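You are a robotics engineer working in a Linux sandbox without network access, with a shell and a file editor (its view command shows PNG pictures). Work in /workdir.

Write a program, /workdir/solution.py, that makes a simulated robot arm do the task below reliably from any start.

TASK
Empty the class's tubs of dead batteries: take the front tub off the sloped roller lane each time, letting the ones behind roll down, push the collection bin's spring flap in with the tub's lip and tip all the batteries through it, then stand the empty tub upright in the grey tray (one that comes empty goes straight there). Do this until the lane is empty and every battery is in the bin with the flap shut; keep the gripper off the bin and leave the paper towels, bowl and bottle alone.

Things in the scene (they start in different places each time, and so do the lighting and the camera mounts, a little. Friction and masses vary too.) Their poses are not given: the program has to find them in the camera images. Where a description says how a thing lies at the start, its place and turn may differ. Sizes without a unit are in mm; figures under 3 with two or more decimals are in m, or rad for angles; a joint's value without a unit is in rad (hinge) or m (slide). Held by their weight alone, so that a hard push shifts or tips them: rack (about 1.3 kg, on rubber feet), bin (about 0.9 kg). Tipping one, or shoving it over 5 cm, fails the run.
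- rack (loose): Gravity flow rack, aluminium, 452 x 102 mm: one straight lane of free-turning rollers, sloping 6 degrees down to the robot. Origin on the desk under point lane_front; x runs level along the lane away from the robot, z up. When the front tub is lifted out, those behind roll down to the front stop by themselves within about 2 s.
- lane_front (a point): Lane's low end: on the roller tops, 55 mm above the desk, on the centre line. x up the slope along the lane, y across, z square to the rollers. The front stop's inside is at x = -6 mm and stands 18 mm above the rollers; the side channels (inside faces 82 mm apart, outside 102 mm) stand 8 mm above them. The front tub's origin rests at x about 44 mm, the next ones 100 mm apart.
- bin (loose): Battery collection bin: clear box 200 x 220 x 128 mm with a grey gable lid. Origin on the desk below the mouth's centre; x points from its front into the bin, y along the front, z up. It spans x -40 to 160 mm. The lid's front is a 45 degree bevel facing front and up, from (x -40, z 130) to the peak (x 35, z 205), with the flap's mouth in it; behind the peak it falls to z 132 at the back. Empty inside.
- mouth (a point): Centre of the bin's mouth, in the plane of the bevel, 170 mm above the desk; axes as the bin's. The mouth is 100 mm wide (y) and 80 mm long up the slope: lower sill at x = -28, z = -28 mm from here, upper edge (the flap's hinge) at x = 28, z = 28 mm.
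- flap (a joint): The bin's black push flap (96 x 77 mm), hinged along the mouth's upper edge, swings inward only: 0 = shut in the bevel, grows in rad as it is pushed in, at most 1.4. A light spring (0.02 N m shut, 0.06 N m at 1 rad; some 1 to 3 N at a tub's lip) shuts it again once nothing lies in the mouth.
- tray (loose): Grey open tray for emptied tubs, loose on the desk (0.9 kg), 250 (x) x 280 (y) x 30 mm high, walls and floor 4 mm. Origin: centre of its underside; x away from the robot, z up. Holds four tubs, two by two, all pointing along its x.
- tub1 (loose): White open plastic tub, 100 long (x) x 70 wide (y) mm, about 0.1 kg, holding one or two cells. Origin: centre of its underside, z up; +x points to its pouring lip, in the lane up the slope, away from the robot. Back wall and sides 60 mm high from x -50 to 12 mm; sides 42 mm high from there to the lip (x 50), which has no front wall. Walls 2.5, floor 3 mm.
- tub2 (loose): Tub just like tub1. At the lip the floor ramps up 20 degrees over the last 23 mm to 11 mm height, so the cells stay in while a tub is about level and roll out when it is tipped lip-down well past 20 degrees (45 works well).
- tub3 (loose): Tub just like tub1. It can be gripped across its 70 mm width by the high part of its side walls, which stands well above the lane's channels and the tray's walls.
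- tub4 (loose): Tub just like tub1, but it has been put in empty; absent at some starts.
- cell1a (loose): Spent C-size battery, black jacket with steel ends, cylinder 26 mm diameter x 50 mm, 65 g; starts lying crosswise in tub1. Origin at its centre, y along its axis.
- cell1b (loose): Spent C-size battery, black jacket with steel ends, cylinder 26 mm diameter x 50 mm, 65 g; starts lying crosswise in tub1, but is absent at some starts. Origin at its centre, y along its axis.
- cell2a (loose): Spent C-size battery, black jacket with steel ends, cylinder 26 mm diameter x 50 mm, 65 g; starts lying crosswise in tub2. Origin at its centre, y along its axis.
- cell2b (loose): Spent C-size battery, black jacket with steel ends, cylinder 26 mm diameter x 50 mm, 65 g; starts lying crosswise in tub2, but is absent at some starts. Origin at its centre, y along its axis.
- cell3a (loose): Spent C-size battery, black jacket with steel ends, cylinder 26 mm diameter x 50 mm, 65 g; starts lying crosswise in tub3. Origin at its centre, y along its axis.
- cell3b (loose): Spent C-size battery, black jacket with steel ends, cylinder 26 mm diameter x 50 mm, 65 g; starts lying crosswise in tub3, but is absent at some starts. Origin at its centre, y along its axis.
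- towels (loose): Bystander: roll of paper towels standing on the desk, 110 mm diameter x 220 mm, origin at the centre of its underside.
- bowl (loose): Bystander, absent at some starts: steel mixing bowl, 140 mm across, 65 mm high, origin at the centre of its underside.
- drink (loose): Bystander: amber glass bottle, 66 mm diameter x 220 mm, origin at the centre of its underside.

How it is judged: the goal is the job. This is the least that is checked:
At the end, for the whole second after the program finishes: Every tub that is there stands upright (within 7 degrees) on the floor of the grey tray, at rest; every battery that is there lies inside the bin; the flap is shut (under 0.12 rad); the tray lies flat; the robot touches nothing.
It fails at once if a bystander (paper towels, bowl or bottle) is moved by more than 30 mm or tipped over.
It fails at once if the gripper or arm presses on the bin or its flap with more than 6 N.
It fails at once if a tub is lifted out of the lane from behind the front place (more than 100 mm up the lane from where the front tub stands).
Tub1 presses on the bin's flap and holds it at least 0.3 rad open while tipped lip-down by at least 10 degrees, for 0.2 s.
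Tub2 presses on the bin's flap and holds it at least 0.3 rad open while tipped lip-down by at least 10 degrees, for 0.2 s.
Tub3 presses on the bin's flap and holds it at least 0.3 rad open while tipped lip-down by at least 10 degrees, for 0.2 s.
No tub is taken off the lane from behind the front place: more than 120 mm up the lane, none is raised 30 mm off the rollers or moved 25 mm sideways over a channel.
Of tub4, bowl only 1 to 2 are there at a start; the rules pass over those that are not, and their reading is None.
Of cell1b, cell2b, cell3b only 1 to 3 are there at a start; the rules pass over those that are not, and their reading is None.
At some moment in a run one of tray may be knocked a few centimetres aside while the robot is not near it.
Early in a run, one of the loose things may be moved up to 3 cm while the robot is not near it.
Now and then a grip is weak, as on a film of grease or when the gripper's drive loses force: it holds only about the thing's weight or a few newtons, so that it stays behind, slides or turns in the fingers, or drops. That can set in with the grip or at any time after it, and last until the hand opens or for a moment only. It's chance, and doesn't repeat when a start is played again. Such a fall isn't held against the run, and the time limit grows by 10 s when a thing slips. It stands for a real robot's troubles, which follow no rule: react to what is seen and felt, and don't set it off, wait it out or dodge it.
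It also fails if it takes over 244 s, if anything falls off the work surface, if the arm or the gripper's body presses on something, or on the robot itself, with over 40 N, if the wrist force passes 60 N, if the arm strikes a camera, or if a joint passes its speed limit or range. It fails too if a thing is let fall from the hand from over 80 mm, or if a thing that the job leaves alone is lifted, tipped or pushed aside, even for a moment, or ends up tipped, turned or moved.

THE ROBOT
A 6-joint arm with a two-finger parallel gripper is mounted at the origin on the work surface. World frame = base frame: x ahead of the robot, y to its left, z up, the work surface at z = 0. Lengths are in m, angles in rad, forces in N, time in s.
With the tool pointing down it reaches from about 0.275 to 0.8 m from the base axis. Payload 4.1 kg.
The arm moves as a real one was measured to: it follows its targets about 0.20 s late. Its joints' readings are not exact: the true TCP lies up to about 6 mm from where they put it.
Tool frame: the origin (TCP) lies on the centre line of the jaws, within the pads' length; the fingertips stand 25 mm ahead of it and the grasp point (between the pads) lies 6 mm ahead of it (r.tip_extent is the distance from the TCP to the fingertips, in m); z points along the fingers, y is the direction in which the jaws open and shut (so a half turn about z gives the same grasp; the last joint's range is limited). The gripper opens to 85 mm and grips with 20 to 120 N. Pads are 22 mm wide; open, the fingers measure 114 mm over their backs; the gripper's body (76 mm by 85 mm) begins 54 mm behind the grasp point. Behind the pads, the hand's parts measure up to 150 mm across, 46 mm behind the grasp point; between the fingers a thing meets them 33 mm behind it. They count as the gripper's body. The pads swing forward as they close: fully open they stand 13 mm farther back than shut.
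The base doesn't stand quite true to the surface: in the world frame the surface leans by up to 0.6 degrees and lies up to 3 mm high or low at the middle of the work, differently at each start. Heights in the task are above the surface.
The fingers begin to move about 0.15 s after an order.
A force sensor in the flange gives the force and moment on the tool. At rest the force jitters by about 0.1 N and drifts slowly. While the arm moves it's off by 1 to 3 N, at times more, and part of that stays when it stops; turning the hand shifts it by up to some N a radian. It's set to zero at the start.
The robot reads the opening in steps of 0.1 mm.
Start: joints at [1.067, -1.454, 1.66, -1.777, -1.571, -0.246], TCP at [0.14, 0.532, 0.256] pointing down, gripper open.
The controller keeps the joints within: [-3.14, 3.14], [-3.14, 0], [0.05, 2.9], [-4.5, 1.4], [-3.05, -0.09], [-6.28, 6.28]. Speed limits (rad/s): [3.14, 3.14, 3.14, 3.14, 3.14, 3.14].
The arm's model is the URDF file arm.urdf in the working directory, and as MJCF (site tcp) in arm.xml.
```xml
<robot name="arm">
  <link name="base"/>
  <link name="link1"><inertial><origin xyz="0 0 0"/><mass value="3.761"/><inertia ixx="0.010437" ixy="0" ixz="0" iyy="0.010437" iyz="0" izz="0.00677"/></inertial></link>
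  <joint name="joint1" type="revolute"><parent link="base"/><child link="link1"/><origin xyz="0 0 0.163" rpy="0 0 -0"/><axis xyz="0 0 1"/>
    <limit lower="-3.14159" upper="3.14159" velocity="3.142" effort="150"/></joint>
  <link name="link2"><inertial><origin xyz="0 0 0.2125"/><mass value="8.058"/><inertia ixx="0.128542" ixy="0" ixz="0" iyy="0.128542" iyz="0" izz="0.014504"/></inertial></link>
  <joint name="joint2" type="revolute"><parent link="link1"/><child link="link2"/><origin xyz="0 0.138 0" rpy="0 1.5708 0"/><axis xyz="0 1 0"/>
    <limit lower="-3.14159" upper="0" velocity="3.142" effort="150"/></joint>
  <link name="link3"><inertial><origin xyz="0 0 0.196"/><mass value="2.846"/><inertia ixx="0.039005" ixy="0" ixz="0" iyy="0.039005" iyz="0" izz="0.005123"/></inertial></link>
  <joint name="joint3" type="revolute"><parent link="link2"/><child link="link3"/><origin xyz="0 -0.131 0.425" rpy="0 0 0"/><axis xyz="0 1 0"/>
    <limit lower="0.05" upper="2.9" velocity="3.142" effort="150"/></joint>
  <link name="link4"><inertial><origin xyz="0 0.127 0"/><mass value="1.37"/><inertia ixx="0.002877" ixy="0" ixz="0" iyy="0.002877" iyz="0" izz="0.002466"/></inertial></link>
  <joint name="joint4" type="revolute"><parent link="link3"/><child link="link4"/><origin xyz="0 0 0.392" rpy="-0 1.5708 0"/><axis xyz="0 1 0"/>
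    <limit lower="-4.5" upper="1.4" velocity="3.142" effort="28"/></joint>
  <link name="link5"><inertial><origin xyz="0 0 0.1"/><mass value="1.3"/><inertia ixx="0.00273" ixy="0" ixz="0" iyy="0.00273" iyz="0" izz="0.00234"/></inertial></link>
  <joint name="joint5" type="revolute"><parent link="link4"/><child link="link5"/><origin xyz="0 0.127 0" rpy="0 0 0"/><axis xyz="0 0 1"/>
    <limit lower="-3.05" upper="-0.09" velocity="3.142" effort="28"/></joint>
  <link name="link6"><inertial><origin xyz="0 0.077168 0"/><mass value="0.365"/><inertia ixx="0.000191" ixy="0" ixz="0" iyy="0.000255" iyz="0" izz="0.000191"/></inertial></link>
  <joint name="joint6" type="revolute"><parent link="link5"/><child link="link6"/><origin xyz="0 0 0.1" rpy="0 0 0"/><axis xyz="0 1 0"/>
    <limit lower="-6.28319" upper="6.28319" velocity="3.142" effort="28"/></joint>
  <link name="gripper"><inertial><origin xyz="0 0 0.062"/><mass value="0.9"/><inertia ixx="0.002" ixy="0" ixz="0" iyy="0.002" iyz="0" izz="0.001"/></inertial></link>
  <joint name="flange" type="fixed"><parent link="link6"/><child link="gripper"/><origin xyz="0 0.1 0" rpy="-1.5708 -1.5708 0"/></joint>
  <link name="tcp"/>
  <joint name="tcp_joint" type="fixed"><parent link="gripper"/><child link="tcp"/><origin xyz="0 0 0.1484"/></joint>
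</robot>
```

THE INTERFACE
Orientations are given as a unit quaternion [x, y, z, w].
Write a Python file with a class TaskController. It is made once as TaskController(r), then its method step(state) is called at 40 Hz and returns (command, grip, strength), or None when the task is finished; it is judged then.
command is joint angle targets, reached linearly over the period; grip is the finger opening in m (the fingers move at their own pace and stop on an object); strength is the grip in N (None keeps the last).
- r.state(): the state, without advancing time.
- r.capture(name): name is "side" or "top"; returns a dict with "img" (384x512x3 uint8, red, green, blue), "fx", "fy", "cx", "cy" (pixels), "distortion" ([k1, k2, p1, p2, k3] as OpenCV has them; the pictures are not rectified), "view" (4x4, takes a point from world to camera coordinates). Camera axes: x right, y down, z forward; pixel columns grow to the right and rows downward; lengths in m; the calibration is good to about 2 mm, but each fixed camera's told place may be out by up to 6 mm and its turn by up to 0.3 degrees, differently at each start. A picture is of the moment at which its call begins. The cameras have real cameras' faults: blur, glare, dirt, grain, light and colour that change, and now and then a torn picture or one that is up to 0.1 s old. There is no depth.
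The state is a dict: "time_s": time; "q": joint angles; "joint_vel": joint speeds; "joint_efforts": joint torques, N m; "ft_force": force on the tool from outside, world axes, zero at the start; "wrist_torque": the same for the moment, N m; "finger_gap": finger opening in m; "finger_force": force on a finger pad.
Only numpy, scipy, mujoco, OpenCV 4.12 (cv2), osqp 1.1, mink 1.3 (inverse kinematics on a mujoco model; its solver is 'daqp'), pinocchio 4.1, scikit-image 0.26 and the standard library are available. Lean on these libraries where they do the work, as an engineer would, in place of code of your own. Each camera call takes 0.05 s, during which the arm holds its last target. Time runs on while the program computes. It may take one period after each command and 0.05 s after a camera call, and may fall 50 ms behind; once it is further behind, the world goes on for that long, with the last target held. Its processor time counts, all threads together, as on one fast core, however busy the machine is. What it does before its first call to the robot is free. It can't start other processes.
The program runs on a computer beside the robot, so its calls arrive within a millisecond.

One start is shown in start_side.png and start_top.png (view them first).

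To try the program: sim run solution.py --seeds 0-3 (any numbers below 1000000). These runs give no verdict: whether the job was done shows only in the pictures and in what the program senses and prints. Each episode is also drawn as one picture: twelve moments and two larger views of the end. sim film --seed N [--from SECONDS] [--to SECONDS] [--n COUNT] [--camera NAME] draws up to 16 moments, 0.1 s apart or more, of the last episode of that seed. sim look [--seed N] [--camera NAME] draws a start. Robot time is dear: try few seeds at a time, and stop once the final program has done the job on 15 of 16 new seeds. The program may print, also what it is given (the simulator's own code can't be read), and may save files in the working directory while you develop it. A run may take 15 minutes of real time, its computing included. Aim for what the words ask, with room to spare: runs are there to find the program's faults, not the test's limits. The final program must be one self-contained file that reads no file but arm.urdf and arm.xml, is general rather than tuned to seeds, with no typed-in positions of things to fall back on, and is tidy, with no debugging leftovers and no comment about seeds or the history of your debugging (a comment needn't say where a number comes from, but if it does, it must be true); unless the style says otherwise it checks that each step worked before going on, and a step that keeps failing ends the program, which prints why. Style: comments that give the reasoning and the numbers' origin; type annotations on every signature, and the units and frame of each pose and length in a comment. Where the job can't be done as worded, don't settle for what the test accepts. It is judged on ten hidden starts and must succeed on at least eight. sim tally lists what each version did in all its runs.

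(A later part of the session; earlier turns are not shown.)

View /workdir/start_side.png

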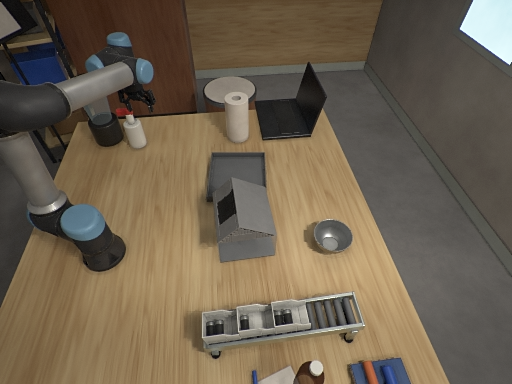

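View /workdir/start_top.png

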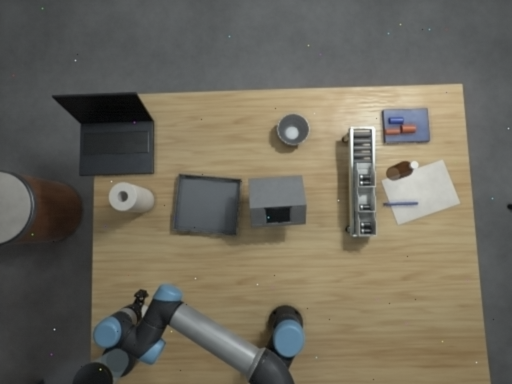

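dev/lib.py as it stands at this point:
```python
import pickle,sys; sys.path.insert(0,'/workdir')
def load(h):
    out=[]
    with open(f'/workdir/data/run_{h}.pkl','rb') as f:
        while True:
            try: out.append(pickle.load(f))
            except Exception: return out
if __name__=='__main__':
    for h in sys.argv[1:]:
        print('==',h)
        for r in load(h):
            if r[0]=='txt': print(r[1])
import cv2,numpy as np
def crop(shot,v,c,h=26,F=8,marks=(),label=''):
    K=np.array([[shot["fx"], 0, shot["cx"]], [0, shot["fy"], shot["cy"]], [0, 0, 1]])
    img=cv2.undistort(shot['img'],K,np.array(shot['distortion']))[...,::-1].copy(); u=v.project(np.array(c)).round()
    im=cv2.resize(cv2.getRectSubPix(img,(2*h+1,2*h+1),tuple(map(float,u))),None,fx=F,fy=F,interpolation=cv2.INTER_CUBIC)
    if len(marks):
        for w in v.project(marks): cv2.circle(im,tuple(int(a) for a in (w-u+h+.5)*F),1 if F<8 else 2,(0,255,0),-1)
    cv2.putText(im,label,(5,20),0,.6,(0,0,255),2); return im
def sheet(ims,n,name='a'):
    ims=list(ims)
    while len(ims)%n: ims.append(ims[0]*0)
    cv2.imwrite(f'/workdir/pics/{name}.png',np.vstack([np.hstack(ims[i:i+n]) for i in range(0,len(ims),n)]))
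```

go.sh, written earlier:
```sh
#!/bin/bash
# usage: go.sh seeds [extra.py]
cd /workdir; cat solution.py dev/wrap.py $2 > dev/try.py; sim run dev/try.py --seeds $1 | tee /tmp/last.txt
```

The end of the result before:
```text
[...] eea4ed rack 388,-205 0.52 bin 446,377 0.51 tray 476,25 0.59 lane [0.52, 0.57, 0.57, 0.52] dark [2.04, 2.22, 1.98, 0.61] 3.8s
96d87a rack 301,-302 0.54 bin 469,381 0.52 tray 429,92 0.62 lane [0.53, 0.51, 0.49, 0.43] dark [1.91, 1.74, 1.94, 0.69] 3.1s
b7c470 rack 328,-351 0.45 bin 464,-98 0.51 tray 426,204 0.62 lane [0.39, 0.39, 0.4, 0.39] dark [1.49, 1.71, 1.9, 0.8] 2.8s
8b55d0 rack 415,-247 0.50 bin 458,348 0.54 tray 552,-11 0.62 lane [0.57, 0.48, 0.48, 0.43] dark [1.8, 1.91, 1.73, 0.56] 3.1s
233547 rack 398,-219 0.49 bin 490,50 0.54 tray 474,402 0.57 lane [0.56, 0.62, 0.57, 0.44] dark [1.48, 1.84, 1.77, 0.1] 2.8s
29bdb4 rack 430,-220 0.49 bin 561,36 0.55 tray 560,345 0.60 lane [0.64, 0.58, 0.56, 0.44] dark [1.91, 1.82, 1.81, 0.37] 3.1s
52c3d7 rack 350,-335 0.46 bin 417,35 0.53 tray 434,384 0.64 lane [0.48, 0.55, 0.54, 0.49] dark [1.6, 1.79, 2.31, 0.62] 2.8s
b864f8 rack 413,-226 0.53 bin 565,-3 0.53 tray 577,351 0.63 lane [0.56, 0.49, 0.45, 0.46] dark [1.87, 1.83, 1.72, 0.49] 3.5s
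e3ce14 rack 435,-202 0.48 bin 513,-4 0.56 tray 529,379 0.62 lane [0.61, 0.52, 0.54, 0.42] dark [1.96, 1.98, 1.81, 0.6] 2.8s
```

```bash
cd /workdir; cat > dev/sum.py <<'E'
import sys,re; sys.path.insert(0,'dev')
from lib import *
import numpy as np
for h in sys.argv[1:]:
    L=load(h); T=[r[1] for r in L if r[0]=='txt']; print('==',h)
    g=lambda k:[t.split(' ',1)[1][len(k):].strip() for t in T if t.split(' ',1)[1].startswith(k)]
    print(' fingers',g('fingers'),'desk',g('desk'),'floor',g('floor'),'flap',g('flap'))
    print(' held',' | '.join(g('held'))); print(' bin',' | '.join(g('bin')[2:])); print(' lane',' '.join(g('lane')))
    print(' tray',' | '.join(g('in tray')[-4:]),'minscore',min([x[-4:] for x in g('in tray')]+['9']),'dark',' '.join(g('darkness')[-5:]))
    for t in T:
        if re.search('stray|cell|gather',t): print('  ',t)
E
time dev/go.sh 4-7; python dev/sum.py $(grep -oP 'id \K\w+' /tmp/last.txt)
```

```text
seed 4: ran (129.74 s, 3.79 s of it while the program computed)
  peaks (forces smoothed over 0.04 s; joint_speed as a share of its limit): {'wrist_N': 21.62, 'joint_speed': 0.51}
  printed:
    id 1d9b7b
    Done: the lane is empty, the tubs stand empty in the tray, the flap is shut.
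seed 5: ran (155.9 s, 5.45 s of it while the program computed)
  peaks (forces smoothed over 0.04 s; joint_speed as a share of its limit): {'wrist_N': 46.17, 'joint_speed': 0.51}
  printed:
    id e83174
    18 s: the hand ran into something; trying again.
    52 s: the grip went weak; trying again.
    66 s: no firm grip (14 mm, 22 N); trying again.
    81 s: no firm grip (14 mm, 18 N); trying again.
    96 s: no firm grip (14 mm, 14 N); trying again.
    111 s: no firm grip (14 mm, 16 N); trying again.
    126 s: no firm grip (14 mm, 27 N); trying again.
    140 s: no firm grip (14 mm, 19 N); trying again.
    Stopped: too many setbacks, the last: no firm grip (14 mm, 12 N).
seed 6: ran (107.36 s, 3.73 s of it while the program computed)
  peaks (forces smoothed over 0.04 s; joint_speed as a share of its limit): {'wrist_N': 17.45, 'joint_speed': 0.5}
  printed:
    id 8a78d3
    Done: the lane is empty, the tubs stand empty in the tray, the flap is shut.
seed 7: stopped at 94.83 s: the force at the wrist passed 60 N (94.83 s, 6.39 s of it while the program computed)
  peaks (forces smoothed over 0.04 s; joint_speed as a share of its limit): {'wrist_N': 64.84, 'joint_speed': 0.51}
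  printed:
    /workdir/dev/try.py:1097: UserWarning: Gimbal lock detected. Setting third angle to zero since it is not possible to uniquely determine all angles.
      stray = self.find_stray(views)
    id a21d8b
    18 s: no firm grip (70 mm, 6 N); trying again.
    29 s: the tub has shifted in the fingers; trying again.
    49 s: the grip went weak; trying again.
seed 4 drawn, picture: /workdir/pics/film_37_4.png
seed 5 drawn, picture: /workdir/pics/film_37_5.png
seed 6 drawn, picture: /workdir/pics/film_37_6.png
seed 7 drawn, picture: /workdir/pics/film_37_7.png
4 run
== 1d9b7b
 fingers ['[-1.1 1.2 0.0] 0.42'] desk ['4.57'] floor ['-0.46', '-0.11', '-0.13', '0.58', '-0.19'] flap ['0.93 0.39']
 held [-2.4 0.1 -2.2] 0.57 0.42 0.44 | [-4.6 0.2 -0.0] 1.43 0.39 0.42 | [-3.2 0.2 -1.4] 2.86 0.37 0.39 | [-3.2 0.2 -0.3] 1.15 0.34 0.35 | [-0.6 0.0 -1.0] -0.29 0.32 0.35 | [-2.2 0.1 -2.2] 1.43 0.38 0.40 | [-4.7 0.2 -2.6] 2.01 0.40 0.41 | [-1.8 0.1 -1.4] 1.15 0.37 0.40
 bin [0.1 0.3 7.5] 0.55 | [0.0 -0.3 -2.5] 0.54 | [-0.1 0.3 2.5] 0.55 | [0.1 -0.1 0.0] 0.55 | [0.1 -0.1 -2.5] 0.55 | [0.1 0.0 -0.0] 0.55 | [-0.3 0.0 2.5] 0.55 | [0.4 0.6 -2.5] 0.55 | [0.0 -0.6 0.0] 0.56
 lane [33.5 35.7 52.2 49.9] [40.3 43.0 48.1 14.6] [37.0 40.9 10.7 14.1] [34.5 11.6 12.4 15.8] [33.6 12.5 10.2 15.7] [13.9 16.1 12.0 18.9]
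 tray [55.0 -66.8 4.0 -10.0] 0.52 | [-55.9 58.7 4.0 30.0] 0.51 | [57.7 58.1 4.0 10.0] 0.56 | [-56.1 -60.0 4.0 -20.0] 0.47 minscore 0.37 dark 0.74 0.63 0.51 0.86 0.74
== e83174
 fingers ['[-0.9 5.5 0.0] 0.61'] desk ['-4.98'] floor ['7.86'] flap []
 held [-1.4 0.1 -6.5] -0.29 0.45 0.45 | [-1.9 0.2 -6.2] 0.57 0.49 0.50
 bin [0.3 0.3 -5.0] 0.53 | [-0.3 0.3 0.0] 0.53 | [0.3 0.3 0.0] 0.48 | [0.0 -0.3 2.5] 0.54 | [-0.3 -0.0 0.0] 0.55 | [0.0 0.3 -0.0] 0.56 | [0.3 -0.3 -0.0] 0.54 | [-0.3 -0.3 0.0] 0.55 | [0.1 0.0 0.0] 0.55
 lane [61.4 52.7 53.7 47.6] [59.9 54.0 53.6 47.4] [60.5 60.2 49.0 15.1] [62.8 58.0 47.9 14.6] [60.8 55.0 44.4 14.2] [60.8 54.5 44.5 14.5] [60.9 54.8 44.6 14.8] [60.6 54.9 44.3 14.2] [60.9 54.5 44.8 14.2] [62.5 57.0 46.7 15.3]
 tray [52.1 62.9 4.0 0.0] 0.35 | [52.5 63.1 4.0 10.0] 0.35 | [53.6 66.2 4.0 0.0] 0.38 | [53.3 66.0 4.0 -5.0] 0.36 minscore 0.31 dark 0.47
   59.4 cell? [560.0 512.0 8.0] 0.51 [56.6 56.6]
   59.4 cell? [536.0 396.0 8.0] 0.40 [42.8 42.8]
   61.3 gather [560.0 512.0 27.0 -1570.8] 0.33
   74.3 cell? [552.0 512.0 8.0] 0.52 [57.5 57.5]
   74.3 cell? [488.0 400.0 8.0] 0.40 [43.4 43.4]
   76.4 gather [552.0 512.0 27.0 -1570.8] 0.39
   89.4 cell? [348.0 516.0 8.0] 0.61 [80.0 35.1]
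   89.4 cell? [376.0 516.0 8.0] 0.58 [69.7 35.8]
   89.4 cell? [548.0 512.0 8.0] 0.48 [52.8 52.8]
   89.4 cell? [488.0 400.0 8.0] 0.41 [44.1 44.1]
   91.4 gather [348.0 516.0 27.0] 11.55
   104.4 cell? [360.0 512.0 8.0] 0.66 [90.4 37.9]
   104.4 cell? [388.0 512.0 8.0] 0.61 [78.8 37.4]
   104.4 cell? [548.0 508.0 8.0] 0.49 [54.1 54.1]
   104.4 cell? [336.0 504.0 8.0] 0.46 [70.6 32.4]
   106.5 gather [360.0 512.0 27.0 0.0 -436.3 -174.5] 4.86
   119.4 cell? [356.0 224.0 8.0] 0.64 [93.4 32.2]
   119.4 cell? [380.0 504.0 8.0] 0.62 [86.4 42.1]
   119.4 cell? [352.0 504.0 8.0] 0.60 [85.2 41.4]
   119.4 cell? [548.0 508.0 8.0] 0.47 [52.6 52.6]
   121.6 gather [356.0 224.0 23.0] 8.87
   133.2 cell? [356.0 508.0 8.0] 0.63 [92.1 35.7]
   133.2 cell? [384.0 508.0 8.0] 0.61 [86.5 36.3]
   133.2 cell? [552.0 508.0 8.0] 0.50 [55.2 55.2]
   133.2 cell? [488.0 392.0 8.0] 0.43 [44.7 44.7]
   135.1 gather [356.0 508.0 27.0] 7.42
   148.0 cell? [380.0 220.0 8.0] 0.60 [91.8 33.6]
   148.0 cell? [380.0 504.0 8.0] 0.60 [84.7 37.7]
   148.0 cell? [352.0 504.0 8.0] 0.58 [82.6 35.8]
   148.0 cell? [560.0 508.0 8.0] 0.48 [69.1 42.3]
   149.8 gather [380.0 220.0 23.0 -436.3] 15.36
== 8a78d3
 fingers ['[3.4 8.1 0.0] 0.55'] desk ['3.39'] floor ['1.50', '0.97', '1.88', '1.11'] flap ['1.01 0.24']
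 held [-0.4 0.0 -2.7] -2.01 0.54 0.57 | [-2.7 -0.0 -3.7] -0.57 0.53 0.56 | [-1.2 -0.0 -2.8] -0.57 0.55 0.57 | [-2.1 0.0 -3.1] 0.29 0.53 0.56 | [-2.2 -0.0 -2.5] 0.29 0.54 0.57 | [-1.8 -0.0 -1.6] 2.29 0.53 0.55
 bin [0.3 0.3 0.0] 0.59 | [-0.1 -0.2 0.0] 0.59 | [-0.3 0.3 -2.5] 0.59 | [0.3 -0.3 2.5] 0.59 | [-0.3 -0.0 2.5] 0.60 | [-0.1 -0.3 0.0] 0.60 | [0.3 -0.0 0.0] 0.58
 lane [36.7 41.5 45.5 44.7] [40.9 42.6 35.9 11.0] [37.9 38.0 12.1 12.7] [31.8 11.7 13.4 14.0] [20.2 16.0 12.0 14.3]
 tray [48.6 60.9 4.0 30.0] 0.49 | [50.1 -60.4 4.0 25.0] 0.47 | [-68.1 60.2 4.0 35.0] 0.42 | [-64.3 -60.9 4.0 15.0] 0.47 minscore 0.28 dark 0.56 0.47 0.44 0.44 0.56
== a21d8b
 fingers ['[-1.7 6.5 0.0] 0.64'] desk ['-3.06'] floor ['1.84', '11.58', '-0.97'] flap []
 held [-7.8 -1.1 -5.2] -1.43 0.62 0.63 | [-3.4 -0.5 -0.2] 0.29 0.49 0.51 | [-1.2 -0.2 -0.6] -0.57 0.53 0.53
 bin [0.2 0.3 -2.5] 0.60 | [-0.4 -0.2 2.5] 0.60 | [0.2 0.0 -2.5] 0.60 | [-0.1 0.1 2.5] 0.59 | [3.3 -0.1 -5.0] 0.59 | [0.0 0.3 2.5] 0.60
 lane [62.1 60.4 57.4 41.8] [61.0 60.4 58.5 42.3] [63.0 57.6 45.3 12.0] [58.6 53.1 40.5 10.9] [63.5 58.6 48.5 14.1]
 tray [-52.3 59.4 4.0 -20.0] 0.54 | [-51.7 59.5 4.0 -5.0] 0.53 minscore 0.53 dark 
   39.4 stray [394.7 346.5 -3.1 151.3] 0.58
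   39.4 stray [399.1 315.7 31.9 1570.8 -3035.8] 0.48
   39.4 stray [398.0 317.0 31.9 -1570.8 131.8] 0.47
   39.4 stray [345.2 338.0 46.9 -2977.3 -1570.8] 0.29
   39.4 stray [395.1 343.2 56.9 3141.6 99.3] 0.50
   39.4 cell? [532.0 20.0 9.9] 0.48 [37.5 49.1]
   39.4 cell? [532.0 -8.0 9.9] 0.45 [37.0 43.5]
   39.4 cell? [536.0 48.0 9.9] 0.45 [35.8 43.8]
   39.4 cell? [532.0 -36.0 9.9] 0.43 [35.7 41.4]
   59.0 stray [390.8 348.0 -3.1 177.3] 0.61
   59.0 stray [395.0 317.8 31.9 1570.8 -2998.6] 0.46
   59.0 stray [393.9 318.2 31.9 -1570.8 0.0 151.3] 0.46
   59.0 stray [367.9 378.5 46.9 1774.1 -1570.8] 0.29
   59.0 stray [389.9 347.3 56.9 3141.6 144.8] 0.53
   59.0 cell? [532.0 20.0 9.9] 0.48 [37.4 49.3]
   59.0 cell? [532.0 -8.0 9.9] 0.45 [37.3 43.7]
   59.0 cell? [536.0 48.0 9.9] 0.45 [35.7 44.0]
   59.0 cell? [540.0 156.0 9.9] 0.44 [37.8 40.3]
   89.2 cell? [304.0 140.0 9.9] 0.60 [59.2 72.6]
   89.2 cell? [296.0 164.0 9.9] 0.54 [63.1 60.4]
   89.2 cell? [308.0 112.0 9.9] 0.51 [60.3 54.8]
   89.2 cell? [532.0 20.0 9.9] 0.48 [37.2 48.8]
   91.1 gather [304.0 140.0 28.9 174.5] -8.50

real	9m9.993s
user	0m0.078s
sys	0m0.037s
```

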